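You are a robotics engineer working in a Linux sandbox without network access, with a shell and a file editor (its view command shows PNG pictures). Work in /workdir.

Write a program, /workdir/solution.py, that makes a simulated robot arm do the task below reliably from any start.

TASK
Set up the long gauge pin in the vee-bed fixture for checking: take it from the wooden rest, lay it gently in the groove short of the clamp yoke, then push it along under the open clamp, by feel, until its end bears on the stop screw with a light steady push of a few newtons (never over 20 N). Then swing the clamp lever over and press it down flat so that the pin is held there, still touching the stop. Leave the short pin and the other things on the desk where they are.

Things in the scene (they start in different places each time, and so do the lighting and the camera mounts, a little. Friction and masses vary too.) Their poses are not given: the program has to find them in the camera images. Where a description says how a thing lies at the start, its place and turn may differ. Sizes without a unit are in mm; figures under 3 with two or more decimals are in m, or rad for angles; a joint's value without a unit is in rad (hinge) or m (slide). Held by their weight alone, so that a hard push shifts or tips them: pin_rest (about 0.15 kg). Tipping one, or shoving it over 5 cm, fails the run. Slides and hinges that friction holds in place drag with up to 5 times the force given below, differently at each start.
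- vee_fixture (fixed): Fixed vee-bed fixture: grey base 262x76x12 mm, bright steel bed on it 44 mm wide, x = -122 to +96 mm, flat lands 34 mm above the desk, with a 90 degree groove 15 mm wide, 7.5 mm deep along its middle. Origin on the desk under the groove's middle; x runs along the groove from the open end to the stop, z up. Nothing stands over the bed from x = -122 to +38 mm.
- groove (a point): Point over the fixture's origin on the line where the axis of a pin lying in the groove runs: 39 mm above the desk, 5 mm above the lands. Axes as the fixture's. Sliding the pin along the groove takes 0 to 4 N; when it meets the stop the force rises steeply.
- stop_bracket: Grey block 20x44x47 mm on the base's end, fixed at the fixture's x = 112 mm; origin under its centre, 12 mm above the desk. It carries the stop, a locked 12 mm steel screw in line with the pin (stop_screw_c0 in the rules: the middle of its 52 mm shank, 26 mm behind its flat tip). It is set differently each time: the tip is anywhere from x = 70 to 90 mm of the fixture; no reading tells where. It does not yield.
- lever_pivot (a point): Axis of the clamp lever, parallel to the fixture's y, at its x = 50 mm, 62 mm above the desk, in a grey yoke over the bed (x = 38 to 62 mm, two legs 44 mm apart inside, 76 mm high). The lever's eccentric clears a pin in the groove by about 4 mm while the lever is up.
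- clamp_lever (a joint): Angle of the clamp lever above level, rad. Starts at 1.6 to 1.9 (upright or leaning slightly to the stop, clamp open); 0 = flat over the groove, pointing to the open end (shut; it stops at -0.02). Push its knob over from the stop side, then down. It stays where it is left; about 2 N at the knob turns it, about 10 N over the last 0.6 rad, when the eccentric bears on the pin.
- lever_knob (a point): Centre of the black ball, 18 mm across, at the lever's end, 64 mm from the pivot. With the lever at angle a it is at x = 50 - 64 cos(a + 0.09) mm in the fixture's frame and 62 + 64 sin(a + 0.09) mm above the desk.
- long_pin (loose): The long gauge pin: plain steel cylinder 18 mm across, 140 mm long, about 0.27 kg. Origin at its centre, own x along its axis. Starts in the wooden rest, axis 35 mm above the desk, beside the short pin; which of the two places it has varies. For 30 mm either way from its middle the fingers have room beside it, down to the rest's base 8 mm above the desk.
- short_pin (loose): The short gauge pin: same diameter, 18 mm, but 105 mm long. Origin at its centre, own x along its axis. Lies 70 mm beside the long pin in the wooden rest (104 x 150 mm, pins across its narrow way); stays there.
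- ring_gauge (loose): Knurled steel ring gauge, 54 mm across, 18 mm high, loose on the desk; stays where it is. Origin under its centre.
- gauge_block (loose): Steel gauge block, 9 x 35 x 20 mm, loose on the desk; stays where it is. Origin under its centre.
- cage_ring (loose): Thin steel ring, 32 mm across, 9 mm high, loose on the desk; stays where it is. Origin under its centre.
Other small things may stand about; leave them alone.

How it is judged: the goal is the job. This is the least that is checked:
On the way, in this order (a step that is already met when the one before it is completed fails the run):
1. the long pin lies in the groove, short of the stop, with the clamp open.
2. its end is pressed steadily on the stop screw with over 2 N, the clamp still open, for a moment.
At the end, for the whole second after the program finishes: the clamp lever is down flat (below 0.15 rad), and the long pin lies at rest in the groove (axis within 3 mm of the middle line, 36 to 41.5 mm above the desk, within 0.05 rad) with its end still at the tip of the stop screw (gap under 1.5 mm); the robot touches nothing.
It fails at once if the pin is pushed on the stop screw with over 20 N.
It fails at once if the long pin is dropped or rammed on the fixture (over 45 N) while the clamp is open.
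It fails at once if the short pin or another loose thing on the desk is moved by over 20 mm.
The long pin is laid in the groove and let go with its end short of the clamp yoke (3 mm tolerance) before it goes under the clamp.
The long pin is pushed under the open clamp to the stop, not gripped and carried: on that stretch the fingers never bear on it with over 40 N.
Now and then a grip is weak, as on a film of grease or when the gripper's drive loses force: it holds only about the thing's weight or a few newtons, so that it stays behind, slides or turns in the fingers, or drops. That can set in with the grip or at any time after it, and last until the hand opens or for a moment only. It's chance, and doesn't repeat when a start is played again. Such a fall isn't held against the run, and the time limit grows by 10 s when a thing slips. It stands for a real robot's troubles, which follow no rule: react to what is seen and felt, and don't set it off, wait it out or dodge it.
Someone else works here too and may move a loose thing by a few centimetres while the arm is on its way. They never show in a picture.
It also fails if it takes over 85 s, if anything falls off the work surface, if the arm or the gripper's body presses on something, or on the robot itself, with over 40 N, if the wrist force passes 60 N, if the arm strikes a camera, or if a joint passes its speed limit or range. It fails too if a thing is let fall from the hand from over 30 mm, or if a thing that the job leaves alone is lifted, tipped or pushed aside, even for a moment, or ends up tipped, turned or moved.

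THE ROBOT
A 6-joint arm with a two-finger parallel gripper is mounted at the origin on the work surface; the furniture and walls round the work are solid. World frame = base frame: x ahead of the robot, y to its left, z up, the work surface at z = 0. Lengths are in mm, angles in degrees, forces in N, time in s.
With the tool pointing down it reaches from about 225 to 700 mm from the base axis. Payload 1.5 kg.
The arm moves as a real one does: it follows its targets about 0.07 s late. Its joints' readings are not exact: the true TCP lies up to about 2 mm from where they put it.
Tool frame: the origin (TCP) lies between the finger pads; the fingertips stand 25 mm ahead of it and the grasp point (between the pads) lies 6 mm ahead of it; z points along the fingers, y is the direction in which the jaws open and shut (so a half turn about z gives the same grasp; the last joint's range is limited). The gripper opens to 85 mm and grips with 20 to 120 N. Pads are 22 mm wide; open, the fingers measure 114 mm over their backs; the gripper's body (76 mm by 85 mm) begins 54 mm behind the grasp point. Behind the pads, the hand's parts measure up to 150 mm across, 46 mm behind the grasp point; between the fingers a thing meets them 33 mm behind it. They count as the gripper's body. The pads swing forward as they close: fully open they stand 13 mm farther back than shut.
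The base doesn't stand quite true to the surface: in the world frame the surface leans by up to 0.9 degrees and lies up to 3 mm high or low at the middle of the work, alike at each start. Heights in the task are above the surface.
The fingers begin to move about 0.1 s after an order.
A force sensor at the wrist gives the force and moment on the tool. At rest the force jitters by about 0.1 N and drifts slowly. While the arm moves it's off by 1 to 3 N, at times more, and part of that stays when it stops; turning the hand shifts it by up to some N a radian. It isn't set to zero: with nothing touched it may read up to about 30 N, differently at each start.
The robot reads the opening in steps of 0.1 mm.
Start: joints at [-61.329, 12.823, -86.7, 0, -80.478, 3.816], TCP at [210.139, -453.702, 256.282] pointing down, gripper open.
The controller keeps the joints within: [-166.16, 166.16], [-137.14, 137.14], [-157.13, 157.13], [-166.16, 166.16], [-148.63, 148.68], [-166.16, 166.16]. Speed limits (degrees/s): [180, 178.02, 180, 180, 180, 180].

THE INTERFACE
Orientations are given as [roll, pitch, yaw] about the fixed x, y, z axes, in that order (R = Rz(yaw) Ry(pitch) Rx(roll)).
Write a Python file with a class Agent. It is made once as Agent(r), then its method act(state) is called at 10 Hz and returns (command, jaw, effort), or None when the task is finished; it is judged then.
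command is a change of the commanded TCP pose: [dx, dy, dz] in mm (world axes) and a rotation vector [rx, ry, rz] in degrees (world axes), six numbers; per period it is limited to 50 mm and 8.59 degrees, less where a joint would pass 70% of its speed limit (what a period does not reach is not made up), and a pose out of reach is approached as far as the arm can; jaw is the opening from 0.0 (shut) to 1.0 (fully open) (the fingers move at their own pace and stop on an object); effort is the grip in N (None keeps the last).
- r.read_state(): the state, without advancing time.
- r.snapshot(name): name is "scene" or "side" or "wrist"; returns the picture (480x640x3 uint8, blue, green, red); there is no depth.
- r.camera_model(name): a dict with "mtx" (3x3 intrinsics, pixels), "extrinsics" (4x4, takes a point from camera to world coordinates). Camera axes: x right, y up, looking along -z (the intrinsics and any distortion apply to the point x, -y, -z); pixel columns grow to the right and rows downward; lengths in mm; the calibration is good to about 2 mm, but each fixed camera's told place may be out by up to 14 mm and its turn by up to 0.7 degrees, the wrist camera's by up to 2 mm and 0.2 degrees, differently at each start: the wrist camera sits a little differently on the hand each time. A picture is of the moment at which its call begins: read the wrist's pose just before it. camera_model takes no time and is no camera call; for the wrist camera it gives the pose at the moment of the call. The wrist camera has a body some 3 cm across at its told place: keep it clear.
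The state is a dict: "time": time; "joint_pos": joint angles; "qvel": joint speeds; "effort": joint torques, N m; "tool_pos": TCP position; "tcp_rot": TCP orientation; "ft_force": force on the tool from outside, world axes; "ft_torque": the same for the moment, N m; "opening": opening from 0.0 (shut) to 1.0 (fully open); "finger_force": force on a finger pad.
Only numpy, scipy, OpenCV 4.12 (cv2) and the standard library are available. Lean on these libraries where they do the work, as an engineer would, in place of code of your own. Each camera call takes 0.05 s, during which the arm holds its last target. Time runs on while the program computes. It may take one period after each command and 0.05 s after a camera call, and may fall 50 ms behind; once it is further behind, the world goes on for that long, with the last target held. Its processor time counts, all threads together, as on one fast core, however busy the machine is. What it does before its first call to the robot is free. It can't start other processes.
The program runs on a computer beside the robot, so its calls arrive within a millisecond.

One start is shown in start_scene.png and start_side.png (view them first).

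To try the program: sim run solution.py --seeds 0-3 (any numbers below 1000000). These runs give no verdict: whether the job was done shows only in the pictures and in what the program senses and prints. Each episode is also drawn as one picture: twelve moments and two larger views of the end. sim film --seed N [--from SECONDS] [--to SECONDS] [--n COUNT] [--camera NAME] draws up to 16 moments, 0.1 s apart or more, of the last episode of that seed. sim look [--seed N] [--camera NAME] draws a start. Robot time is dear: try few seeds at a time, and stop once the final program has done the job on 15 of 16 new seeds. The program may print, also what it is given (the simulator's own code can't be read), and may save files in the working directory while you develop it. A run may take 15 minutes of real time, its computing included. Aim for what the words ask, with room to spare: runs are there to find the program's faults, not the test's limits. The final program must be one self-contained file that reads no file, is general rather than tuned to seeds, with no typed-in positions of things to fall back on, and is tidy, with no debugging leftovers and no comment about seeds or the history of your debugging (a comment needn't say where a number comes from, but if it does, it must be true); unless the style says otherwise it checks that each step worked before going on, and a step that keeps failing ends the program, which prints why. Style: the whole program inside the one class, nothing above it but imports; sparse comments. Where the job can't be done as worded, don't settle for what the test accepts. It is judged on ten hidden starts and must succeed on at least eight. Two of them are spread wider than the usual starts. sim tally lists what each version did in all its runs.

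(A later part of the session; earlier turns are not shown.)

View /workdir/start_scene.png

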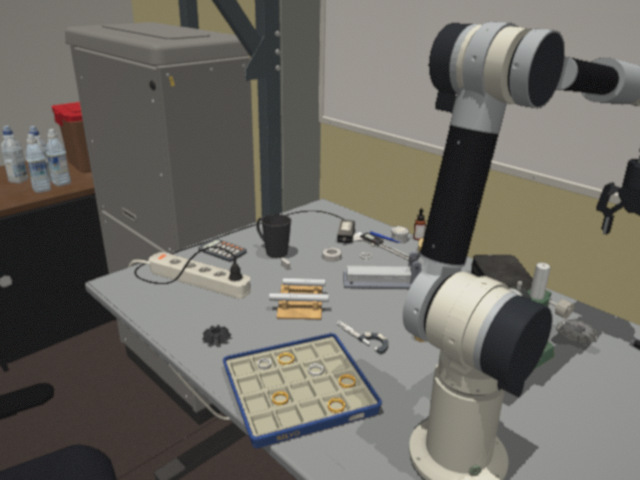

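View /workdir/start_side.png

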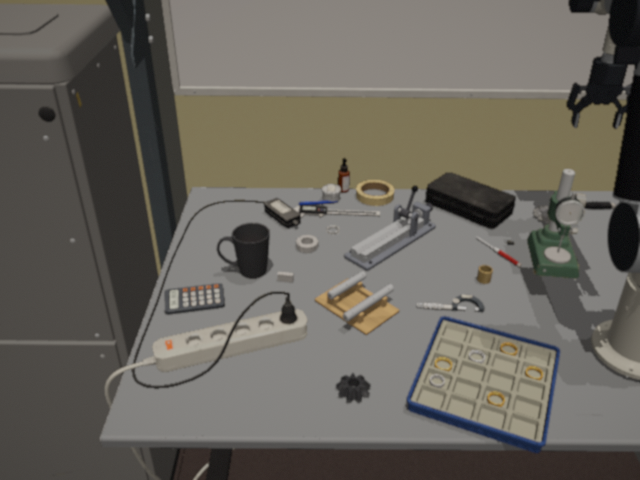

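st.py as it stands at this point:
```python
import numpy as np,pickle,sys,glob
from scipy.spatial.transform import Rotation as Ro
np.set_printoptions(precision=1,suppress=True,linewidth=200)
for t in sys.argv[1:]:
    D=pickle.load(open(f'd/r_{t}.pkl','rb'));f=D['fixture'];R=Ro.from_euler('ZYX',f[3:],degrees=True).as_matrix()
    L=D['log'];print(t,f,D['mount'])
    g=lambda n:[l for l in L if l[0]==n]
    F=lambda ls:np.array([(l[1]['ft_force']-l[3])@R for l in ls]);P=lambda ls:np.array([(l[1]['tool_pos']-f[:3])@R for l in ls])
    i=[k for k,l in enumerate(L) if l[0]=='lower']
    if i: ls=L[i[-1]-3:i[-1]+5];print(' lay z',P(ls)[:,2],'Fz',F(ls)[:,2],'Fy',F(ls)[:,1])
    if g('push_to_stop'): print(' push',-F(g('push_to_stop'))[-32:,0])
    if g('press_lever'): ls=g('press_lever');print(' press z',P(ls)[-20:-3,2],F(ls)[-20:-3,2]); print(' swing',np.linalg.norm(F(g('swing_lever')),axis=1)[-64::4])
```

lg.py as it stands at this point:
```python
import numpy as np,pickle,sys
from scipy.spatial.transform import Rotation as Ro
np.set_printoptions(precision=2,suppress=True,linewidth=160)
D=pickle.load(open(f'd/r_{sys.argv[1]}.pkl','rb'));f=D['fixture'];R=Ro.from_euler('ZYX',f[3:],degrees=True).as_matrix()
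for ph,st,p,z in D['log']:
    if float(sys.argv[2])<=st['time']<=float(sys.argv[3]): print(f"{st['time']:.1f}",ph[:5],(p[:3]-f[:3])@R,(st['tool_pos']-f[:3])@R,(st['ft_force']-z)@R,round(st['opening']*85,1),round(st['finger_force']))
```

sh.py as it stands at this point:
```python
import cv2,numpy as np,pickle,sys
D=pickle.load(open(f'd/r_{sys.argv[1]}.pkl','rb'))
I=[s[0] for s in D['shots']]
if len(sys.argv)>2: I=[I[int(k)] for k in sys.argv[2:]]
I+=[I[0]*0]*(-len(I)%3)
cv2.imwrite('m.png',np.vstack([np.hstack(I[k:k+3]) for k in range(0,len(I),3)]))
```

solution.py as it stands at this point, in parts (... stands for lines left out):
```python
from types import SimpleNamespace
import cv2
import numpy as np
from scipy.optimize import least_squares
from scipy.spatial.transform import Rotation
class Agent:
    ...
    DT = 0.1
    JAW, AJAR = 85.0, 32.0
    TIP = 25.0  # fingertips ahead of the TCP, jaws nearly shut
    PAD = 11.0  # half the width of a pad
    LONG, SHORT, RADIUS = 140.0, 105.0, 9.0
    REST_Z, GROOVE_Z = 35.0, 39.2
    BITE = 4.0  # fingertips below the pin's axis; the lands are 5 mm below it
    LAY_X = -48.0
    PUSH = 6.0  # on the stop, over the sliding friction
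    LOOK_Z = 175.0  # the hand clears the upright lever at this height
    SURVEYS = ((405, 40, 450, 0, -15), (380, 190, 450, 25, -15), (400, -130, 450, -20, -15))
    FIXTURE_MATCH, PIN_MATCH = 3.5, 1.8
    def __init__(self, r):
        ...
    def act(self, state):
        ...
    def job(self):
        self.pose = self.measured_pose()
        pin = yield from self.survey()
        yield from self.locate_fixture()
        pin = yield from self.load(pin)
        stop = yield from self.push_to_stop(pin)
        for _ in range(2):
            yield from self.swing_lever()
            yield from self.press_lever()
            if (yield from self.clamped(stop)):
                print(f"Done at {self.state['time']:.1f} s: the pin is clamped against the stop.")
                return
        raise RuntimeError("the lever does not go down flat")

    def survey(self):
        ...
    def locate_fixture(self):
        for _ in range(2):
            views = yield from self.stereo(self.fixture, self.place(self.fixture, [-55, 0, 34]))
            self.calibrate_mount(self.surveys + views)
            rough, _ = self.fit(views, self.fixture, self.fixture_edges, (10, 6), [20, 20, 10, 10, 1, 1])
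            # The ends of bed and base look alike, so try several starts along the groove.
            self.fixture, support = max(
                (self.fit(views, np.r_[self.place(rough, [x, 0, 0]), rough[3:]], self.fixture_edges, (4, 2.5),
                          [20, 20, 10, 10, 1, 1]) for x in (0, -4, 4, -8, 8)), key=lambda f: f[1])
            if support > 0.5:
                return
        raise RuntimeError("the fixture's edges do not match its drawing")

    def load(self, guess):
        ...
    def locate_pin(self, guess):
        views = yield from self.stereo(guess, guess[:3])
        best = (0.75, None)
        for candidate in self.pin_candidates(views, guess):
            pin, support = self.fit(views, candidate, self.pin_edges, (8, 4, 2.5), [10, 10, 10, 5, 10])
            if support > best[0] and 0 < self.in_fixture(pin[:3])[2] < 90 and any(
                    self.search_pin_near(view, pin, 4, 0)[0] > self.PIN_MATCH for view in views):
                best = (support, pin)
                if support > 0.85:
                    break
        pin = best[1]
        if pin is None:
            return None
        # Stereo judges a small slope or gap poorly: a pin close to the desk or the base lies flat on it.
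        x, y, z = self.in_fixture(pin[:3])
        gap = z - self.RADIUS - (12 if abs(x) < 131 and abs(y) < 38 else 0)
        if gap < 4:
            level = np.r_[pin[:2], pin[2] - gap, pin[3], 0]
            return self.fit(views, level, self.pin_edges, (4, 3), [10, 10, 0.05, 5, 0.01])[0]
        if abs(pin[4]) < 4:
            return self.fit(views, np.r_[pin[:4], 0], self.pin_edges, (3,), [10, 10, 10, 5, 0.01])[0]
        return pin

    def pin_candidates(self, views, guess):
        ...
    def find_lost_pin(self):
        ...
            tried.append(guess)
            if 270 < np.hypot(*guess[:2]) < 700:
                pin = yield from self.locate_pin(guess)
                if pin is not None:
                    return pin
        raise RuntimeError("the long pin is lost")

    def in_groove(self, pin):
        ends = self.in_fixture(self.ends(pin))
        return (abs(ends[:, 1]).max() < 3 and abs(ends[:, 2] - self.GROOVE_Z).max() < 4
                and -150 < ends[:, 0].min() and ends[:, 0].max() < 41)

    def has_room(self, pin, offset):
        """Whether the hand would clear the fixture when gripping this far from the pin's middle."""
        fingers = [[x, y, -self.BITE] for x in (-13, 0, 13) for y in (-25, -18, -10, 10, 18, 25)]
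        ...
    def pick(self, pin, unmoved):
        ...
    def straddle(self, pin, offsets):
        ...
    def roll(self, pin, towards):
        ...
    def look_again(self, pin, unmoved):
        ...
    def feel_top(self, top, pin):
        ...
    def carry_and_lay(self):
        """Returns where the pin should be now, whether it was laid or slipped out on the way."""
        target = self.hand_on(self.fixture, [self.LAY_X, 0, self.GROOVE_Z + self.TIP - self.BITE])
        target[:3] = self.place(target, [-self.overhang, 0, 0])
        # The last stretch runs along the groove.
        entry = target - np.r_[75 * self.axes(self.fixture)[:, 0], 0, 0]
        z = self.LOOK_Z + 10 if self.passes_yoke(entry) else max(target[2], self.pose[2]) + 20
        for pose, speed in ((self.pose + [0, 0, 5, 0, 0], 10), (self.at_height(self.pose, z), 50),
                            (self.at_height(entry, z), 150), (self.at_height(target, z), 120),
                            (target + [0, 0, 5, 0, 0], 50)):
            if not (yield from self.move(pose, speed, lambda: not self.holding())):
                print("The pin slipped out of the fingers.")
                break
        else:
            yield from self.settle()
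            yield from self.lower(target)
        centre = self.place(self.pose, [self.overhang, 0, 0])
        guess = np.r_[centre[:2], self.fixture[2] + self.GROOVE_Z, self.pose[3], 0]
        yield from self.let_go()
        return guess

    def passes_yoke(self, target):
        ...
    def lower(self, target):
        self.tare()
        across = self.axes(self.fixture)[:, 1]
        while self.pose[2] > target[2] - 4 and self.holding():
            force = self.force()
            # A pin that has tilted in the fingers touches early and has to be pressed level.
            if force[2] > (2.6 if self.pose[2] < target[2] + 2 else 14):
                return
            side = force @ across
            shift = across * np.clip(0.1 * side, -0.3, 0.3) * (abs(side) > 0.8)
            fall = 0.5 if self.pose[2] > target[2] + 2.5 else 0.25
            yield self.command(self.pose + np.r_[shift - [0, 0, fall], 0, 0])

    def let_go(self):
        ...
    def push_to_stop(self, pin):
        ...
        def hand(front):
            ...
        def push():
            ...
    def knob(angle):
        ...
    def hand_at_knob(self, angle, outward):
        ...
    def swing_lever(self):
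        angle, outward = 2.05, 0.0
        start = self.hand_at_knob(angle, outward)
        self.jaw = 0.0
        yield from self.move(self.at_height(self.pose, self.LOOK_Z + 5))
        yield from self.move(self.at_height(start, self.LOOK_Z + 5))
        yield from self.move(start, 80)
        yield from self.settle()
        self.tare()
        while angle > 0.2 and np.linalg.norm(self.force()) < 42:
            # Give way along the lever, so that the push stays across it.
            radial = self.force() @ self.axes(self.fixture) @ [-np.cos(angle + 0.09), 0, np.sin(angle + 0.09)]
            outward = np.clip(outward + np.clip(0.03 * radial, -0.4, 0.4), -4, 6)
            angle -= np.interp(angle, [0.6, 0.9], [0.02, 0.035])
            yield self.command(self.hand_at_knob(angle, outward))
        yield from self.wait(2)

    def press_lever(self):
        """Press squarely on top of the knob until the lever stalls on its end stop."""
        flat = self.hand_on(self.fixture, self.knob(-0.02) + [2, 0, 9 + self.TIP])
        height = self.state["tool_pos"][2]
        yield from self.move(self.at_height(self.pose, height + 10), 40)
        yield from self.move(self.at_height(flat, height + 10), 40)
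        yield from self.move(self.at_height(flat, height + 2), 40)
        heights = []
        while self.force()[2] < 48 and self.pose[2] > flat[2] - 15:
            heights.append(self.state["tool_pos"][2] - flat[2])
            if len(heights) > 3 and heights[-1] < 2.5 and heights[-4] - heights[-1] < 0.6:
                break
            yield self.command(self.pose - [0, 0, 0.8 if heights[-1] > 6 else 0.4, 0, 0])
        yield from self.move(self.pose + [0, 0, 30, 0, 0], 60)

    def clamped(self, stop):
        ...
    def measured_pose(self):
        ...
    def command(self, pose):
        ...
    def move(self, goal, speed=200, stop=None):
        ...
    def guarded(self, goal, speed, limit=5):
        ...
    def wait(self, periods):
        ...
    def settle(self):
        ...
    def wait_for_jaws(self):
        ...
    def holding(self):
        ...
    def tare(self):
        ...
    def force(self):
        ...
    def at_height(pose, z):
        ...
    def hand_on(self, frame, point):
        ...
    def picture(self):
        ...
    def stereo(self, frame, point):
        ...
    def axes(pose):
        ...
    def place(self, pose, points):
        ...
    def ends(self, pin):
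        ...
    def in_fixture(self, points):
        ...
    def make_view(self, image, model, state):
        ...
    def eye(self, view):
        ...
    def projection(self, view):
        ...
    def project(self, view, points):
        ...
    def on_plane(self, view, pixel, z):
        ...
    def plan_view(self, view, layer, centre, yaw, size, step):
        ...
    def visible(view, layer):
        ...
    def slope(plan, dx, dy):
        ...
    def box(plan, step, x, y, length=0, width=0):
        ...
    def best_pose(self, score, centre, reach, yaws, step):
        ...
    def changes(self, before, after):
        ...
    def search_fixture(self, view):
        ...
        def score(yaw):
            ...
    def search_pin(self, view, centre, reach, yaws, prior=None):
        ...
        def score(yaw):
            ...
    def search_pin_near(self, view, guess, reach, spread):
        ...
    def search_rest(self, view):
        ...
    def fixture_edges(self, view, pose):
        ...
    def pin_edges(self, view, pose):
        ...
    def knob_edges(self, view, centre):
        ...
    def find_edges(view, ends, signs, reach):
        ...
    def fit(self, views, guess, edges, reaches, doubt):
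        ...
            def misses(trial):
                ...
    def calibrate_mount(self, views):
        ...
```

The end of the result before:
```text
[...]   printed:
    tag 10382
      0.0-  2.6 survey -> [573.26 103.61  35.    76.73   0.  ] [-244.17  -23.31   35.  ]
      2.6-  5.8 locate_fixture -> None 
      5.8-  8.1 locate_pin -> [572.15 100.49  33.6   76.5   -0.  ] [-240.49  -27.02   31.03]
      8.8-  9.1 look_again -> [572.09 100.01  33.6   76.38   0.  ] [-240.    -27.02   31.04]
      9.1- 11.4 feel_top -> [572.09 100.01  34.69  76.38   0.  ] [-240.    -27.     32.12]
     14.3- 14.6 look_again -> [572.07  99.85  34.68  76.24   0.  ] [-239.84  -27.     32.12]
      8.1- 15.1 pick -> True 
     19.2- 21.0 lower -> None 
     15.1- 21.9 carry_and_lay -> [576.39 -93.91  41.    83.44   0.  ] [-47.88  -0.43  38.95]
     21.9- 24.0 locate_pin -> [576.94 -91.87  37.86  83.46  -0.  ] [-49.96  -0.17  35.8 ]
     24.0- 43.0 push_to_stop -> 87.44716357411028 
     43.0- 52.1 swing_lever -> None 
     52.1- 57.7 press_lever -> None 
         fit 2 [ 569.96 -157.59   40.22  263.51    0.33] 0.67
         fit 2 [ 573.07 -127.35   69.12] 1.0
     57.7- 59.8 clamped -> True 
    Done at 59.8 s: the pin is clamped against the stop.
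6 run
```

```bash
cd /workdir; python3 st.py 7844 9037 9742 10213 10226 10382; python3 lg.py 10213 15 21.2 | awk 'NR%2==0 || NR>40'; python3 sh.py 10213 6 7 8; python3 -c "
import cv2,numpy as np
I=[cv2.imread(f'd/side_{t}.png') for t in (7844,9037,9742,10213,10226,10382)]
R=[np.hstack([i[170:400,230:500],i[170:400,870:1140],cv2.absdiff(i[170:400,230:500],i[170:400,870:1140])*2]) for i in I]
cv2.imwrite('m2.png',np.hstack([np.vstack(R[:3]),np.vstack(R[3:])]))"
```

View /workdir/m.png

View /workdir/m2.png

```text
7844 [ 594.1 -105.3    1.5  251.6    0.2    0.6] [ 1.5 -0.2  1.6]
 lay z [60.9 60.6 60.5 60.4 60.3 60.3 59.9 59.7] Fz [-0.1  0.3  0.7  1.7  4.2  6.4  3.   2.9] Fy [-0.2  0.6  0.8  1.2  1.1  0.8  0.5  0.4]
 push [1.4 1.1 1.2 1.3 1.5 1.6 1.6 1.6 1.5 1.8 1.8 1.7 2.3 3.2 4.  5.1 6.  6.1 6.4 6.4 6.5 6.7 6.8 6.8 6.9 7.2 7.2 7.3 7.1 7.2 0.8 0.7]
 press z [105.7 105.  104.5 104.1 103.7 103.3 102.8 102.4 102.  101.6 101.2 100.8 100.6 100.5 100.4 100.4 100.4] [11.7 10.8 10.3  9.8  9.6  9.5  9.4  9.4  8.8  9.3  8.9  9.1 11.3 12.8 14.3 14.9 14.6]
 swing [ 0.5  0.7  7.   7.9  7.9  9.7 11.8 11.3  7.   7.3  7.5  8.4  7.7  6.3  9.   8.3]
9037 [487.6 -94.1   0.6 257.1   0.    0.4] [-0.6  0.6  3.6]
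 lay z [61.3 61.1 60.9 60.8 60.7 60.7 60.3 60.2] Fz [-0.1  0.2  0.7  1.9  4.8  5.7  3.1  2.8] Fy [-0.1 -0.2 -0.   0.4 -0.2 -0.4  0.  -0.2]
 push [ 1.1  0.8  0.8  0.8  0.9  1.   0.7  0.8  0.7  1.1  0.8  0.9  2.7  3.7  5.1  5.9  6.   6.   6.   6.   5.9  5.8  6.   5.9  5.9  5.9  5.9  6.   5.8  2.1 -0.1 -0. ]
 press z [105.7 105.3 104.9 104.5 104.  103.6 103.2 102.8 102.4 102.  101.6 101.2 100.9 100.8 100.7 100.7 100.7] [ 8.2  8.   7.9  7.5  7.6  7.   7.4  7.4  7.4  7.4  6.9  6.9  9.6 11.6 14.  14.5 12. ]
 swing [0.5 5.4 5.7 6.  6.4 6.9 7.4 6.5 5.6 5.1 4.9 5.8 6.2 6.2 6.8 6.1]
9742 [588.6 -70.    0.9 260.2   0.4   0.4] [-0.  -0.6  3.2]
 lay z [61.2 61.  60.7 60.5 60.4 60.4 60.4 60.4] Fz [0.5 0.4 0.5 0.9 3.1 3.7 3.6 2.8] Fy [ 0.   0.2  0.1 -0.  -0.8 -0.8 -0.  -0.2]
 push [ 1.6  1.9  1.8  1.7  1.8  1.8  1.7  2.   1.8  1.9  2.9  3.9  3.9  4.9  5.8  6.1  6.1  6.3  6.4  6.5  6.7  6.7  6.9  6.8  7.   7.1  7.1  7.1  7.1  6.  -0.2 -0.6]
 press z [106.3 105.5 105.1 104.7 104.2 103.8 103.4 103.  102.6 102.1 101.8 101.3 100.9 100.8 100.7 100.7 100.7] [10.6  9.7 10.1  9.   8.8  8.9  8.9  8.7  9.   8.3  8.4  8.3  9.4 11.3 13.1 13.5 13. ]
 swing [ 0.5  6.   6.4  7.7  7.7  9.6 11.1 10.8  7.7  6.9  7.1  6.2  7.8  7.6  7.2  7.2]
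10213 [599.9 -29.3   0.7 282.5  -0.1  -0.4] [ 1.  -0.   2.5]
 lay z [66.6 66.6 66.5 66.5 66.4 66.4 64.1 62.6] Fz [ -0.    0.7   6.9  11.   16.9  19.3 -16.9 -16.2] Fy [-0.1 -1.5 -2.3 -3.2 -4.2 -4.6  6.1  5.7]
 push [ 0.3  0.8  0.6  1.   0.9  0.7  0.7  0.9  0.8  0.8  0.7  0.8  0.6  2.3  3.1  4.3  5.5  5.7  5.7  5.6  5.6  5.7  5.7  5.6  5.7  5.7  5.6  5.6  5.5  5.6 -1.1 -0.1]
 press z [106.2 105.5 105.  104.6 104.2 103.8 103.4 103.  102.6 102.2 101.7 101.3 100.9 100.8 100.8 100.7 100.7] [ 6.5  5.5  5.8  5.4  5.7  5.7  5.7  5.8  5.6  6.1  5.8  5.8  6.4  8.1  9.9 10.4 10.2]
 swing [0.3 0.7 1.1 4.4 5.5 4.9 7.  7.8 7.6 7.6 6.5 7.2 6.4 8.2 9.1 9.5]
10226 [ 582.4 -140.7    1.7  252.1   -0.     0.6] [-0.2  2.2  3.5]
 lay z [61.3 61.1 60.9 60.7 60.6 60.5 60.  59.8] Fz [0.1 0.3 0.9 2.1 5.3 7.5 3.1 2.8] Fy [ 0.4  0.6  0.9  1.8  1.9  1.3  0.4 -0. ]
 push [ 0.5  0.4  0.6  0.7  0.9  0.7  0.6  0.7  0.7  0.9  1.8  2.3  2.6  3.4  4.2  5.1  5.3  5.5  5.6  5.7  5.8  5.7  5.9  6.   6.   6.1  6.1  6.1  6.   5.1 -0.3 -0.7]
 press z [107.6 106.8 106.  105.3 104.7 104.2 103.6 103.1 102.6 102.1 101.7 101.2 100.9 100.8 100.7 100.7 100.7] [6.  4.7 5.1 4.4 4.1 4.5 4.3 4.7 3.8 3.3 3.6 3.7 5.1 6.7 8.3 8.6 8.2]
 swing [0.6 1.7 3.3 3.4 3.8 4.1 4.2 2.6 2.6 3.1 2.7 3.7 4.7 5.  5.6 5.7]
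10382 [ 572.1 -141.4    1.8  263.4    0.3    1.2] [1.1 0.7 3.2]
 lay z [61.1 60.8 60.6 60.4 60.3 60.2 60.2 60.2] Fz [0.1 0.3 0.3 0.9 2.8 3.7 3.3 2.9] Fy [ 0.5  0.4  0.1  0.1 -0.8 -1.4  0.1  0. ]
 push [ 0.7  0.7  0.9  0.7  0.6  0.5  0.6  0.6  0.7  0.7  0.5  1.9  2.6  3.8  4.9  5.6  5.5  5.8  6.   6.   6.1  6.2  6.4  6.4  6.5  6.4  6.5  6.6  6.6  3.6 -0.2 -0.6]
 press z [106.  105.2 104.7 104.3 103.9 103.5 103.  102.6 102.2 101.8 101.4 101.  100.6 100.5 100.4 100.4 100.4] [11.1  9.5  9.4  8.5  9.   8.5  8.6  8.3  8.4  8.1  8.3  7.9  9.2 11.1 12.9 13.4 13. ]
 swing [ 0.3  0.4  5.4  6.   7.3  9.5 10.5 11.8 12.5 15.3  9.8 10.4 11.3 11.2 10.6 10.4]
15.2 pick [-281.01  -46.46   53.23] [-280.66  -46.34   53.74] [ 0.46 -1.26  8.38] 15.6 51
15.4 carry [-281.01  -46.47   54.48] [-280.65  -46.34   53.73] [ 0.45 -1.21  8.42] 15.6 51
15.6 carry [-281.01  -46.49   56.98] [-280.65  -46.34   53.73] [ 0.49 -1.18  8.51] 15.6 51
15.8 carry [-281.01  -46.5    58.23] [-280.65  -46.39   53.83] [-0.06  1.08  1.09] 15.6 50
16.0 carry [-281.    -46.55   65.77] [-280.16  -48.06   55.91] [-0.51 -0.47 -3.61] 15.6 50
16.2 carry [-280.99  -46.64   77.98] [-279.9   -48.96   66.31] [ 0.43 -0.44 -3.81] 15.6 50
16.4 carry [-277.79  -45.71   80.07] [-280.62  -46.58   79.86] [-0.56  0.26 -2.61] 15.6 50
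16.6 carry [-253.72  -38.63   80.1 ] [-274.7   -44.66   81.52] [-2.04 -0.19 -2.83] 13.3 47
16.8 carry [-213.23  -26.71   80.15] [-246.75  -35.47   84.5 ] [-1.01 -0.01 -1.96] 13.3 47
17.0 carry [-169.17  -13.74   80.21] [-204.38  -23.1    84.68] [-0.75 -0.44 -2.76] 13.3 47
17.2 carry [-135.52   -3.84   80.25] [-161.09  -10.44   84.74] [ 0.47 -0.27 -2.86] 13.3 47
17.4 carry [-122.98   -0.14   80.27] [-130.58   -1.57   84.56] [-0.21  0.36 -3.35] 13.3 47
17.6 carry [-108.86   -0.14   80.25] [-121.21    0.21   82.15] [ 0.48 -0.19 -3.08] 13.3 47
17.8 carry [-77.14  -0.14  80.23] [-103.82   -0.01   81.41] [-2.68 -0.36 -3.45] 13.3 47
18.0 carry [-51.7   -0.14  80.2 ] [-70.24  -0.09  80.97] [ 0.27  0.85 -2.97] 13.3 47
18.2 carry [-47.98  -0.13  78.77] [-48.55  -0.19  80.64] [ 0.73  0.25 -3.75] 13.3 47
18.4 carry [-47.99  -0.07  70.38] [-46.96  -0.68  78.98] [ 0.57 -0.57 -3.39] 13.3 47
18.6 carry [-48.    -0.04  65.2 ] [-46.67   1.8   71.57] [-0.79  0.2  -3.51] 13.3 47
18.8 carry [-48.    -0.04  65.2 ] [-46.87   0.09  66.68] [ 0.13 -3.22  7.94] 13.3 50
19.0 carry [-46.97   0.09  66.55] [-46.86   0.11  66.69] [ 0.35 -3.18  7.82] 13.3 50
19.1 carry [-47.25   0.06  66.18] [-46.87   0.09  66.67] [ 0.22 -3.24  7.92] 13.3 50
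19.2 carry [-47.61   0.01  65.72] [-46.85   0.11  66.69] [ 0.2  -3.16  7.97] 13.3 50
19.3 carry [-47.89  -0.02  65.34] [-46.86   0.13  66.68] [-0.02 -4.67  8.62] 13.3 50
19.4 carry [-48.    -0.04  65.2 ] [-46.86   0.13  66.62] [-0.39 -5.4  14.29] 13.3 51
19.5 carry [-48.    -0.04  65.2 ] [-46.86   0.12  66.59] [-0.56 -5.94 15.53] 13.3 52
19.6 carry [-48.    -0.04  65.2 ] [-46.85   0.13  66.59] [-0.48 -6.05 15.7 ] 13.3 52
19.7 lower [-48.    -0.03  64.7 ] [-46.85   0.13  66.6 ] [0. 0. 0.] 13.3 52
19.8 lower [-48.    -0.03  64.2 ] [-46.86   0.13  66.59] [ 0.07 -0.05 -0.03] 13.3 52
19.9 lower [-48.    -0.17  63.7 ] [-46.86   0.16  66.59] [-0.12 -1.47  0.7 ] 13.3 52
20.0 lower [-48.   -0.4  63.2] [-46.86   0.14  66.51] [-0.54 -2.35  6.88] 13.3 54
20.1 lower [-48.   -0.7  62.7] [-46.86   0.15  66.45] [-1.09 -3.19 10.97] 13.3 55
20.2 carry [-48.   -0.7  62.7] [-46.85   0.18  66.42] [-1.38 -4.21 16.88] 13.3 56
20.3 carry [-48.   -0.7  62.7] [-46.84   0.16  66.37] [-2.88 -4.56 19.32] 13.3 57
20.4 carry [-48.   -0.7  62.7] [-46.76   0.74  64.06] [  0.63   6.08 -16.88] 26.7 0
20.5 carry [-48.   -0.7  62.7] [-46.96  -0.36  62.56] [  0.72   5.7  -16.19] 32.0 0
20.6 carry [-48.    -0.73  66.52] [-47.65  -0.5   62.28] [  0.71   6.04 -16.01] 32.0 0
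20.7 carry [-47.99  -0.8   76.52] [-48.21  -0.46  62.22] [  0.84   6.28 -15.76] 32.0 0
20.8 carry [-47.98  -0.89  88.88] [-48.75  -2.44  63.73] [  0.74   5.46 -17.08] 32.0 0
20.9 carry [-47.97  -0.96  98.88] [-49.19  -4.91  73.73] [  0.68   6.19 -16.7 ] 32.0 0
21.0 carry [-47.96  -0.99 102.7 ] [-48.94  -2.54  89.32] [  0.66   7.02 -17.02] 32.0 0
21.1 locat [-47.96  -1.04 109.54] [-48.76  -0.91  99.88] [  0.57   6.38 -14.72] 32.0 0
21.2 locat [-47.94  -1.17 127.46] [-48.84  -1.57 103.97] [  0.84   4.85 -16.78] 32.0 0
```

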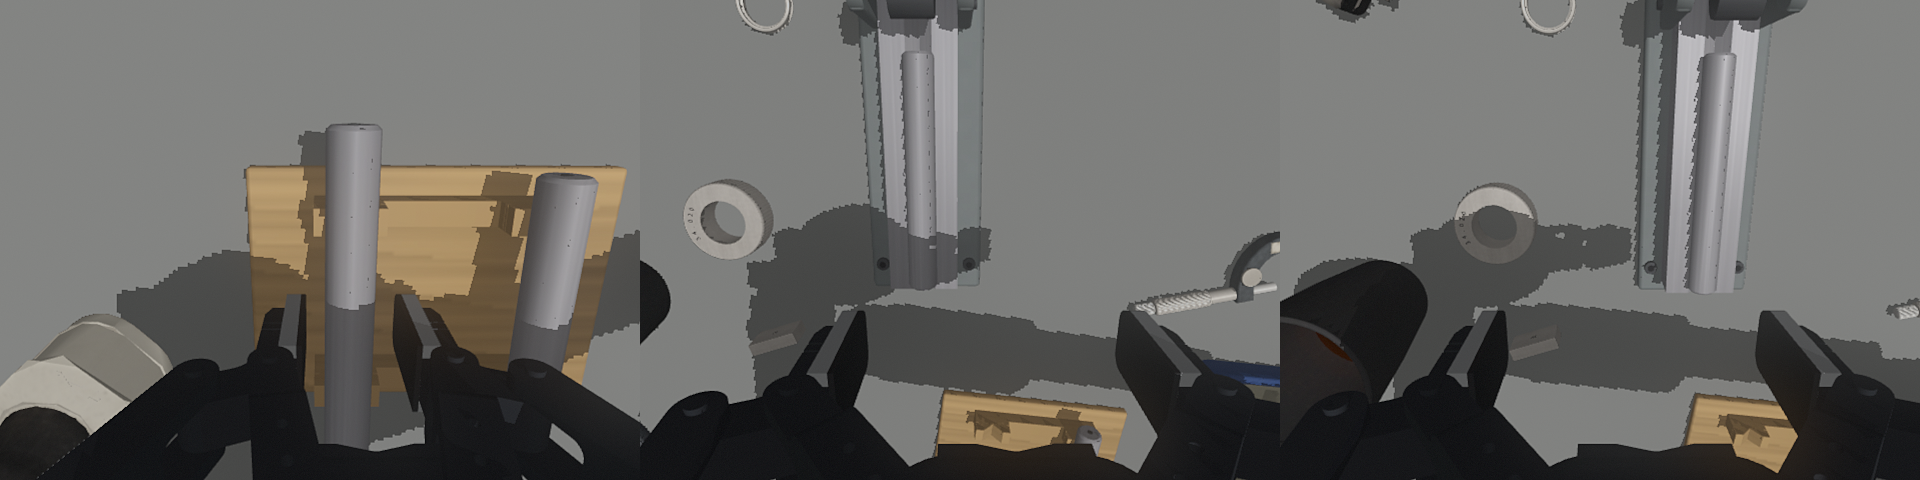

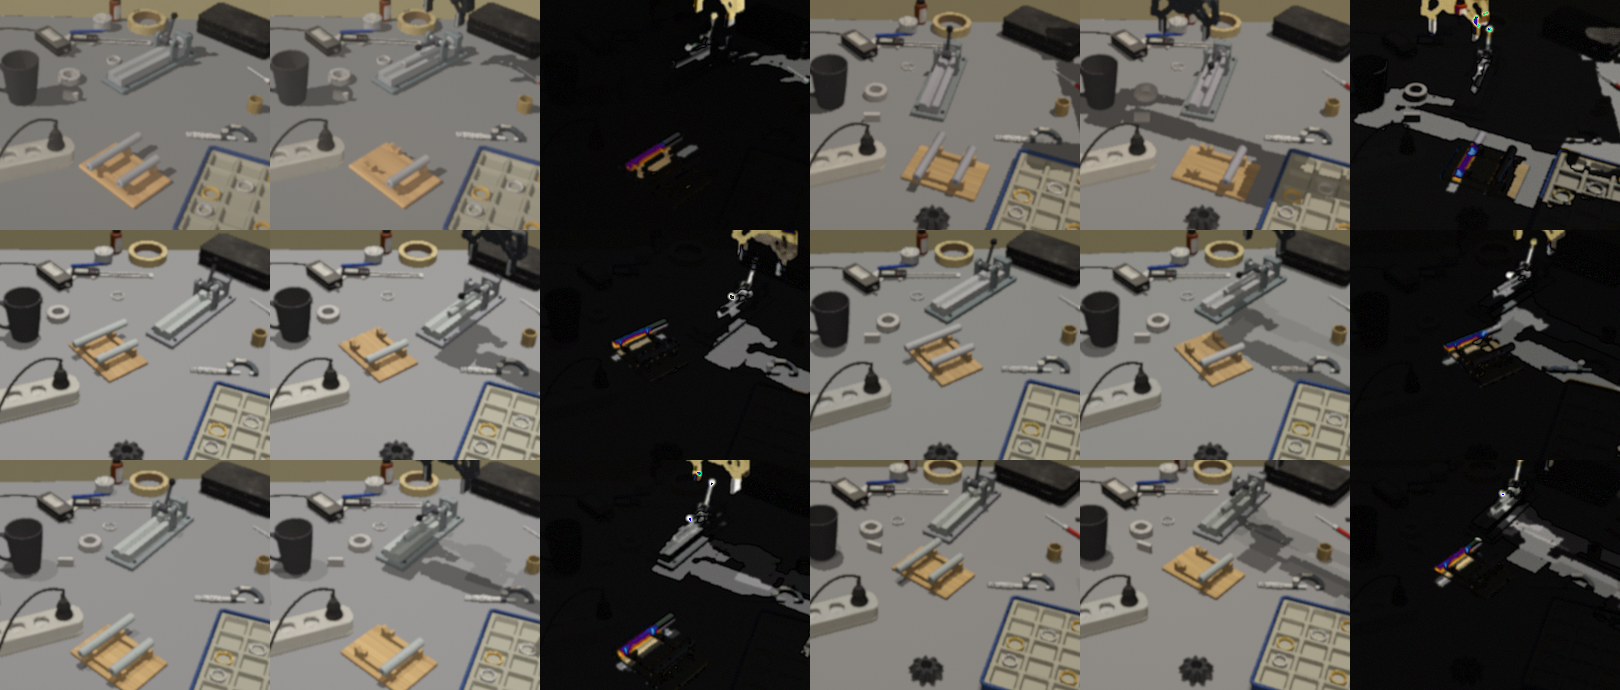

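```bash
cd /workdir; python3 - <<'E'
import pickle,numpy as np
for t in (7844,9742,10382,9037):
    L=pickle.load(open(f'd/r_{t}.pkl','rb'))['log'];z=L[40][1]['ft_force']
    F=np.array([np.linalg.norm(l[1]['ft_force']-z) for l in L]);o={}
    for l,f in zip(L,F):
        if f>o.get(l[0],(0,))[0]:o[l[0]]=(round(f,1),round(l[1]['time'],1))
    print(t,{k:(float(v[0]),v[1]) for k,v in o.items() if v[0]>6})
E
python3 lg.py 7844 48.5 53 | awk 'NR%2==0'
```

```text
7844 {'pick': (9.6, 15.6), 'carry_and_lay': (9.6, 15.8), 'swing_lever': (13.7, 45.3), 'press_lever': (23.7, 52.5)}
9742 {'locate_fixture': (6.3, 3.7), 'pick': (6.9, 15.6), 'carry_and_lay': (7.1, 15.7), 'push_to_stop': (9.4, 37.0), 'swing_lever': (11.8, 42.9), 'press_lever': (20.1, 50.2)}
10382 {'pick': (8.8, 15.0), 'carry_and_lay': (8.7, 15.1), 'push_to_stop': (7.4, 42.6), 'swing_lever': (15.1, 49.3), 'press_lever': (19.9, 55.1)}
9037 {'pick': (8.7, 14.5), 'carry_and_lay': (8.8, 14.6), 'swing_lever': (8.9, 45.3), 'press_lever': (17.4, 54.4)}
48.6 swing [  1.98   0.   114.7 ] [  2.79   2.02 126.37] [ 4.95 -4.03  4.91] 0.0 2
48.8 swing [  0.59  -0.   112.52] [  1.16   2.48 124.69] [ 5.26 -4.8   5.48] 0.0 3
49.0 swing [  0.59  -0.   112.52] [ -0.17   2.84 123.15] [ 4.53 -4.59  4.87] 0.0 2
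49.2 press [  0.57   0.06 117.68] [ -0.21   2.83 123.11] [ 4.05 -3.87  4.79] 0.0 2
49.4 press [  0.52   0.17 127.98] [ -0.13   2.24 123.26] [2.51 1.46 2.02] -0.0 1
49.6 press [  0.5    0.22 133.14] [ -1.04  -0.13 129.63] [-0.02 -0.9   0.78] 0.0 0
49.8 press [ -3.81   0.27 133.12] [ -1.11   0.19 133.77] [ 0.02 -0.52 -0.29] 0.0 0
50.0 press [-10.78   0.34 133.09] [ -5.85   0.48 134.98] [-0.32 -0.08  0.15] 0.0 0
50.2 press [-11.97   0.34 132.32] [-12.48   0.87 136.2 ] [-0.45 -0.16 -0.3 ] 0.0 0
50.4 press [-11.95   0.3  127.85] [-12.59   0.33 133.43] [ 0.25 -0.32  0.04] 0.0 0
50.6 press [-11.94   0.27 125.09] [-12.79   1.79 129.85] [-0.08 -0.26  0.64] 0.0 0
50.8 press [-11.94   0.25 123.49] [-12.5    0.64 125.78] [ 0.05 -0.82  0.03] 0.0 0
51.0 press [-11.93   0.23 121.89] [-12.43   0.37 123.77] [-0.15 -0.01 -0.5 ] 0.0 0
51.2 press [-11.92   0.21 120.29] [-12.39   0.49 122.96] [-0.92 -2.83  8.31] -0.0 4
51.4 press [-11.92   0.2  118.69] [-12.59   0.59 122.19] [-5.82 -4.58 11.39] -0.0 6
51.6 press [-11.91   0.18 117.09] [-13.1    0.64 121.09] [-9.72 -6.46 14.  ] -0.0 7
51.8 press [-11.9    0.16 115.49] [-13.74   0.66 119.67] [-11.75  -6.46  14.42] -0.0 7
52.0 press [-11.9    0.14 113.89] [-14.46   0.64 118.14] [-13.55  -6.74  14.87] -0.0 8
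52.2 press [-11.89   0.13 112.29] [-15.11   0.62 116.61] [-14.94  -6.77  14.95] -0.0 8
52.4 press [-11.88   0.11 110.69] [-15.75   0.59 115.03] [-16.61  -6.48  15.42] -0.0 8
52.6 press [-11.88   0.09 109.09] [-16.23   0.63 113.43] [-17.47  -6.21  14.76] -0.0 8
52.8 press [-11.87   0.08 107.49] [-16.23   0.81 111.68] [-15.8   -4.91  13.96] 0.0 7
```

```bash
cd /workdir; python3 - <<'E'
s=open('solution.py').read()
def sub(a,b,new):
    global s
    i=s.index(a); j=s.index(b,i); s=s[:i]+new+s[j:]
def rep(a,b):
    global s
    assert a in s,a
    s=s.replace(a,b)
rep('''        while angle > 0.2 and np.linalg.norm(self.force()) < 42:
''','''        low = self.hand_at_knob(0.22, 0)[2]
        while self.state["tool_pos"][2] > low and angle > -0.1 and np.linalg.norm(self.force()) < 42:
''')
rep('''            yield self.command(self.hand_at_knob(angle, outward))
        yield from self.wait(2)
''','''            yield self.command(self.hand_at_knob(angle, outward))
''')
rep("yield from self.move(self.at_height(self.pose, height + 10), 40)","yield from self.move(self.at_height(self.pose, height + 8), 40)")
rep("self.at_height(flat, height + 10), 40)","self.at_height(flat, height + 8), 40)")
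rep("self.at_height(flat, height + 2), 40)","self.at_height(flat, height), 40)")
rep("(target + [0, 0, 5, 0, 0], 50)):","(target + [0, 0, 11, 0, 0], 30)):")
rep('''            # A pin that has tilted in the fingers touches early and has to be pressed level.
            if force[2] > (2.6 if self.pose[2] < target[2] + 2 else 14):''','''            # An early touch may be one end of a pin that has tilted in the fingers: press it level.
            if force[2] > (2.6 if self.pose[2] < target[2] + 2 else 7):''')
rep("fall = 0.5 if self.pose[2] > target[2] + 2.5 else 0.25","fall = 0.6 if self.pose[2] > target[2] + 2.5 and force[2] < 1.5 else 0.25")
rep("(abs(ends[:, 1]).max() < 3 and abs(ends[:, 2] - self.GROOVE_Z).max() < 4","(abs(ends[:, 1]).max() < 4 and abs(ends[:, 2] - self.GROOVE_Z).max() < 10")
rep('''    def in_groove(self, pin):
''','''    def in_groove(self, pin):
        """A pin along the bed's middle line can only lie in the groove, so its height is judged loosely."""
''')
rep('''        gap = z - self.RADIUS - (12 if abs(x) < 131 and abs(y) < 38 else 0)
''','''        gap = z - self.RADIUS - (12 if abs(x) < 131 and abs(y) < 38 else 0)
''')
rep("self.clamped(stop)):","self.clamped(stop)):")
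rep("if support > 0.5:\n                return\n        raise RuntimeError(\"the fixture's","if support > 0.65:\n                return\n        raise RuntimeError(\"the fixture's")
open('solution.py','w').write(s)
E
sed -n '/def let_go/,/def hand_on/p' solution.py; cat solution.py x2.py > dev.py; for s in 11 17; do sim run dev.py --seeds $s | grep -v "fit 1\|maxF\|straddle -> True\|picture\|look_ag"; done
```

```text
    def let_go(self):
        self.jaw = self.AJAR
        yield from self.wait_for_jaws()
        yield from self.move(self.pose + [0, 0, 40, 0, 0], 120)

    def push_to_stop(self, pin):
        along = self.axes(self.fixture)[:, 0]

        def hand(front):
            return self.hand_on(self.fixture, [front - self.LONG - self.PAD, 0, 37 + self.TIP])

        def push():
            return -self.force() @ along

        front = self.in_fixture(pin[:3])[0] + self.LONG / 2 - 10
        self.jaw = 0.0
        yield from self.move(hand(front) + [0, 0, 18, 0, 0])
        yield from self.wait(3)
        self.tare()
        if not (yield from self.guarded(hand(front), 20)):
            raise RuntimeError("no room for the fingers behind the pin")
        yield from self.settle()
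        self.tare()
        front = 64.0
        if not ((yield from self.guarded(hand(front - 6), 25, 9)) and (yield from self.guarded(hand(front), 8, 9))):
            raise RuntimeError("the pin jams before it reaches the stop")
        sliding, steady = [push()], 0
        for _ in range(220):
            extra = push() - np.median(sliding[-20:])
            if extra < 1.5:
                sliding.append(push())
            steady = steady + 1 if abs(extra - self.PUSH) < 1.7 else 0
            if steady >= 12 or front > 97:
                break
            front += np.clip(0.04 * (self.PUSH - extra), -0.3, 0.25)
            yield self.command(hand(front))
        if steady < 12:
            raise RuntimeError("no steady push on the stop was felt")
        stop = self.in_fixture(self.state["tool_pos"])[0] + self.PAD + self.LONG
        if stop < 65:
            raise RuntimeError("the pin is stuck short of the stop")
        yield from self.move(hand(front - 10), 20)
        return stop

    @staticmethod
    def knob(angle):
        return np.array([50 - 64 * np.cos(angle + 0.09), 0, 62 + 64 * np.sin(angle + 0.09)])

    def hand_at_knob(self, angle, outward):
        """The shut fingers trail the knob: first their side bears on it, then their lower edge."""
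        behind = np.array([np.sin(angle + 0.09), 0, np.cos(angle + 0.09)])
        edge = [np.interp(angle, [0, 0.6, 1.2], [4, 9, self.PAD]), 0, -np.interp(angle, [0.5, 1.5], [0, 7])]
        radial = np.array([-behind[2], 0, behind[0]])
        return self.hand_on(self.fixture, self.knob(angle) + 9 * behind + edge + outward * radial + [0, 0, self.TIP])

    def swing_lever(self):
        angle, outward = 2.05, 0.0
        start = self.hand_at_knob(angle, outward)
        self.jaw = 0.0
        yield from self.move(self.at_height(self.pose, self.LOOK_Z + 5))
        yield from self.move(self.at_height(start, self.LOOK_Z + 5))
        yield from self.move(start, 80)
        yield from self.settle()
        self.tare()
        low = self.hand_at_knob(0.22, 0)[2]
        while self.state["tool_pos"][2] > low and angle > -0.1 and np.linalg.norm(self.force()) < 42:
            # Give way along the lever, so that the push stays across it.
            radial = self.force() @ self.axes(self.fixture) @ [-np.cos(angle + 0.09), 0, np.sin(angle + 0.09)]
            outward = np.clip(outward + np.clip(0.03 * radial, -0.4, 0.4), -4, 6)
            angle -= np.interp(angle, [0.6, 0.9], [0.02, 0.035])
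            yield self.command(self.hand_at_knob(angle, outward))

    def press_lever(self):
        """Press squarely on top of the knob until the lever stalls on its end stop."""
        flat = self.hand_on(self.fixture, self.knob(-0.02) + [2, 0, 9 + self.TIP])
        height = self.state["tool_pos"][2]
        yield from self.move(self.at_height(self.pose, height + 8), 40)
        yield from self.move(self.at_height(flat, height + 8), 40)
        yield from self.move(self.at_height(flat, height), 40)
        heights = []
        while self.force()[2] < 48 and self.pose[2] > flat[2] - 15:
            heights.append(self.state["tool_pos"][2] - flat[2])
            if len(heights) > 3 and heights[-1] < 2.5 and heights[-4] - heights[-1] < 0.6:
                break
            yield self.command(self.pose - [0, 0, 0.8 if heights[-1] > 6 else 0.4, 0, 0])
        yield from self.move(self.pose + [0, 0, 30, 0, 0], 60)

    def clamped(self, stop):
        views = yield from self.stereo(self.fixture, self.place(self.fixture, [-30, 0, 50]))
        centre = self.place(self.fixture, [stop - self.LONG / 2, 0, self.GROOVE_Z])
        pin, support = self.fit(views, np.r_[centre, self.fixture[3:5]], self.pin_edges, (6, 3), [5, 5, 1, 1, 0.1])
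        if support < 0.3 or np.linalg.norm(pin[:3] - centre) > 4:
            raise RuntimeError("the pin is not seen lying at the stop")
        knob, support = self.fit(views, self.place(self.fixture, self.knob(0)), self.knob_edges, (8, 4, 2), 10)
        return support > 0.5 and self.in_fixture(knob)[2] < self.knob(0.1)[2]

    # ------------------------------------------------------------------ motion

    def measured_pose(self):
        _, pitch, yaw = self.state["tcp_rot"]
        if self.pose is not None:
            yaw += 360 * round((self.pose[3] - yaw) / 360)
        return np.r_[self.state["tool_pos"], yaw, pitch]

    def command(self, pose):
        turn = Rotation.from_matrix(self.axes(pose) @ self.axes(self.pose).T).as_rotvec(degrees=True)
        change, self.pose = np.r_[pose[:3] - self.pose[:3], turn], pose
        return change, self.jaw / self.JAW, self.effort

    def move(self, goal, speed=200, stop=None):
        """A smooth straight move at a mean speed; returns False if stop() cut it short."""
        start, span = self.pose, np.asarray(goal, float) - self.pose
        seconds = max(np.linalg.norm(span[:3]) / speed, abs(span[3:]).max() / 60, 0.4)
        for share in (1 - np.cos(np.linspace(0, np.pi, int(seconds / self.DT) + 2)[1:])) / 2:
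            yield self.command(start + share * span)
            if stop and stop():
                return False
        return True

    def guarded(self, goal, speed, limit=5):
        """Move at an even pace; on meeting resistance, back off and return False."""
        span = goal - self.pose
        distance = max(np.linalg.norm(span[:3]), 1e-3)
        heading = span[:3] / distance
        for pose in np.linspace(self.pose, goal, int(distance / speed / self.DT) + 2)[1:]:
            yield self.command(pose)
            if -self.force() @ heading > limit:
                yield self.command(self.measured_pose() - np.r_[4 * heading, 0, 0])
                return False
        return True

    def wait(self, periods):
        for _ in range(periods):
            yield self.command(self.pose)

    def settle(self):
        """Let the arm come to rest in free air, and make up what it is short of its target."""
        yield from self.wait(2)
        for _ in range(10):
            before = self.measured_pose()
            yield from self.wait(1)
            if abs(self.measured_pose() - before).max() < 0.06:
                break
        goal, actual = self.pose, self.measured_pose()
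        if abs(goal - actual).max() > 0.5:
            self.pose = actual
            yield from self.move(goal)
            yield from self.wait(2)

    def wait_for_jaws(self):
        yield from self.wait(3)
        for _ in range(15):
            before = self.state["opening"]
            yield from self.wait(1)
            if abs(self.state["opening"] - before) * self.JAW < 0.25:
                return

    def holding(self):
        return 11 < self.state["opening"] * self.JAW < 22

    def tare(self):
        self.zero = np.array(self.state["ft_force"])

    def force(self):
        return self.state["ft_force"] - self.zero

    @staticmethod
    def at_height(pose, z):
        return np.r_[pose[:2], z, pose[3:]]

    def hand_on(self, frame, point):
seed 11: ran (59.09 s, 1.44 s of it while the program computed)
  peaks (forces smoothed over 0.04 s; joint_speed as a share of its limit): {'wrist_N': 17.59, 'joint_speed': 0.44}
  printed:
    tag 7844
      0.0-  2.6 survey -> [503.07 243.39  35.    72.43   0.  ] [-303.57 -192.88   35.  ]
      2.6-  5.9 locate_fixture -> None 
      5.9-  8.8 locate_pin -> [502.28 240.78  32.    73.2   -0.  ] [-299.56 -196.11   31.73]
      9.8- 12.1 feel_top -> [501.89 239.03  32.97  73.25  -0.  ] [-297.78 -195.91   32.7 ]
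      8.8- 15.8 pick -> True 
     21.5- 24.0 lower -> None 
     15.8- 24.9 carry_and_lay -> [608.51 -59.84  40.68  71.59   0.  ] [-47.9   -0.28  38.99]
     24.9- 27.0 locate_pin -> [609.79 -57.79  40.28  71.66  -0.  ] [-50.26   0.29  38.58]
     27.0- 40.8 push_to_stop -> 76.74330452196224 
     40.8- 50.6 swing_lever -> None 
     50.6- 55.5 press_lever -> None 
         fit 2 [ 592.59 -110.41   40.88  251.87    0.28] 0.85
         fit 2 [598.14 -91.97  68.73] 1.0
     55.5- 57.7 clamped -> True 
    Done at 57.7 s: the pin is clamped against the stop.
1 run
seed 17: ran (57.38 s, 0.53 s of it while the program computed)
  peaks (forces smoothed over 0.04 s; joint_speed as a share of its limit): {'wrist_N': 14.24, 'joint_speed': 0.56}
  printed:
    tag 7522
      0.0-  2.6 survey -> [608.87  94.48  35.    70.75   0.  ] [-236.32  100.55   35.  ]
      2.6-  5.8 locate_fixture -> None 
      5.8-  8.2 locate_pin -> [605.3   92.65  34.5   70.5    0.  ] [-232.58   94.5    31.09]
      9.0- 11.6 feel_top -> [605.58  93.48  34.92  70.49   0.  ] [-233.44   94.71   31.5 ]
      8.2- 15.2 pick -> True 
     19.7- 22.0 lower -> None 
     15.2- 22.9 carry_and_lay -> [491.7  -81.19  40.31  84.07   0.  ] [-47.96  -0.41  39.12]
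     22.9- 25.1 locate_pin -> [492.35 -79.24  39.81  84.1   -0.  ] [-49.96   0.03  38.6 ]
     25.1- 40.0 push_to_stop -> 80.38426943231896 
     40.0- 49.0 swing_lever -> None 
     49.0- 53.8 press_lever -> None 
         fit 2 [ 486.98 -137.27   39.9   264.58    0.14] 0.75
         fit 2 [ 488.82 -114.9    68.2 ] 1.0
     53.8- 56.0 clamped -> True 
    Done at 56.0 s: the pin is clamped against the stop.
1 run
```

```bash
cd /workdir; python3 -m pyflakes solution.py 2>/dev/null; md5sum solution.py; sim run solution.py --seeds 100-107
```

```text
fa53c787907d1c4096950734e77dd987  solution.py
seed 100: ran (55.08 s, 1.63 s of it while the program computed)
  peaks (forces smoothed over 0.04 s; joint_speed as a share of its limit): {'wrist_N': 15.44, 'joint_speed': 0.42}
  printed:
    Done at 53.7 s: the pin is clamped against the stop.
seed 101: ran (60.04 s, 1.89 s of it while the program computed)
  peaks (forces smoothed over 0.04 s; joint_speed as a share of its limit): {'wrist_N': 19.33, 'joint_speed': 0.43}
  printed:
    Done at 58.7 s: the pin is clamped against the stop.
seed 102: ran (55.24 s, 1.09 s of it while the program computed)
  peaks (forces smoothed over 0.04 s; joint_speed as a share of its limit): {'wrist_N': 16.39, 'joint_speed': 0.49}
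  printed:
    Done at 53.9 s: the pin is clamped against the stop.
seed 103: ran (62.31 s, 0.66 s of it while the program computed)
  peaks (forces smoothed over 0.04 s; joint_speed as a share of its limit): {'wrist_N': 16.93, 'joint_speed': 0.49}
  printed:
    Done at 61.0 s: the pin is clamped against the stop.
seed 104: ran (55.08 s, 1.43 s of it while the program computed)
  peaks (forces smoothed over 0.04 s; joint_speed as a share of its limit): {'wrist_N': 12.45, 'joint_speed': 0.58}
  printed:
    Done at 53.7 s: the pin is clamped against the stop.
seed 105: ran (59.81 s, 0.46 s of it while the program computed)
  peaks (forces smoothed over 0.04 s; joint_speed as a share of its limit): {'wrist_N': 14.42, 'joint_speed': 0.42}
  printed:
    Done at 58.5 s: the pin is clamped against the stop.
seed 106: ran (61.89 s, 0.49 s of it while the program computed)
  peaks (forces smoothed over 0.04 s; joint_speed as a share of its limit): {'wrist_N': 9.42, 'joint_speed': 0.42}
  printed:
    Done at 60.5 s: the pin is clamped against the stop.
seed 107: ran (59.01 s, 0.56 s of it while the program computed)
  peaks (forces smoothed over 0.04 s; joint_speed as a share of its limit): {'wrist_N': 18.32, 'joint_speed': 0.42}
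  printed:
    Done at 57.7 s: the pin is clamped against the stop.
seed 100 drawn, picture: /workdir/pics/film_45_100.png
seed 101 drawn, picture: /workdir/pics/film_45_101.png
seed 102 drawn, picture: /workdir/pics/film_45_102.png
seed 103 drawn, picture: /workdir/pics/film_45_103.png
seed 104 drawn, picture: /workdir/pics/film_45_104.png
seed 105 drawn, picture: /workdir/pics/film_45_105.png
seed 106 drawn, picture: /workdir/pics/film_45_106.png
seed 107 drawn, picture: /workdir/pics/film_45_107.png
8 run
```

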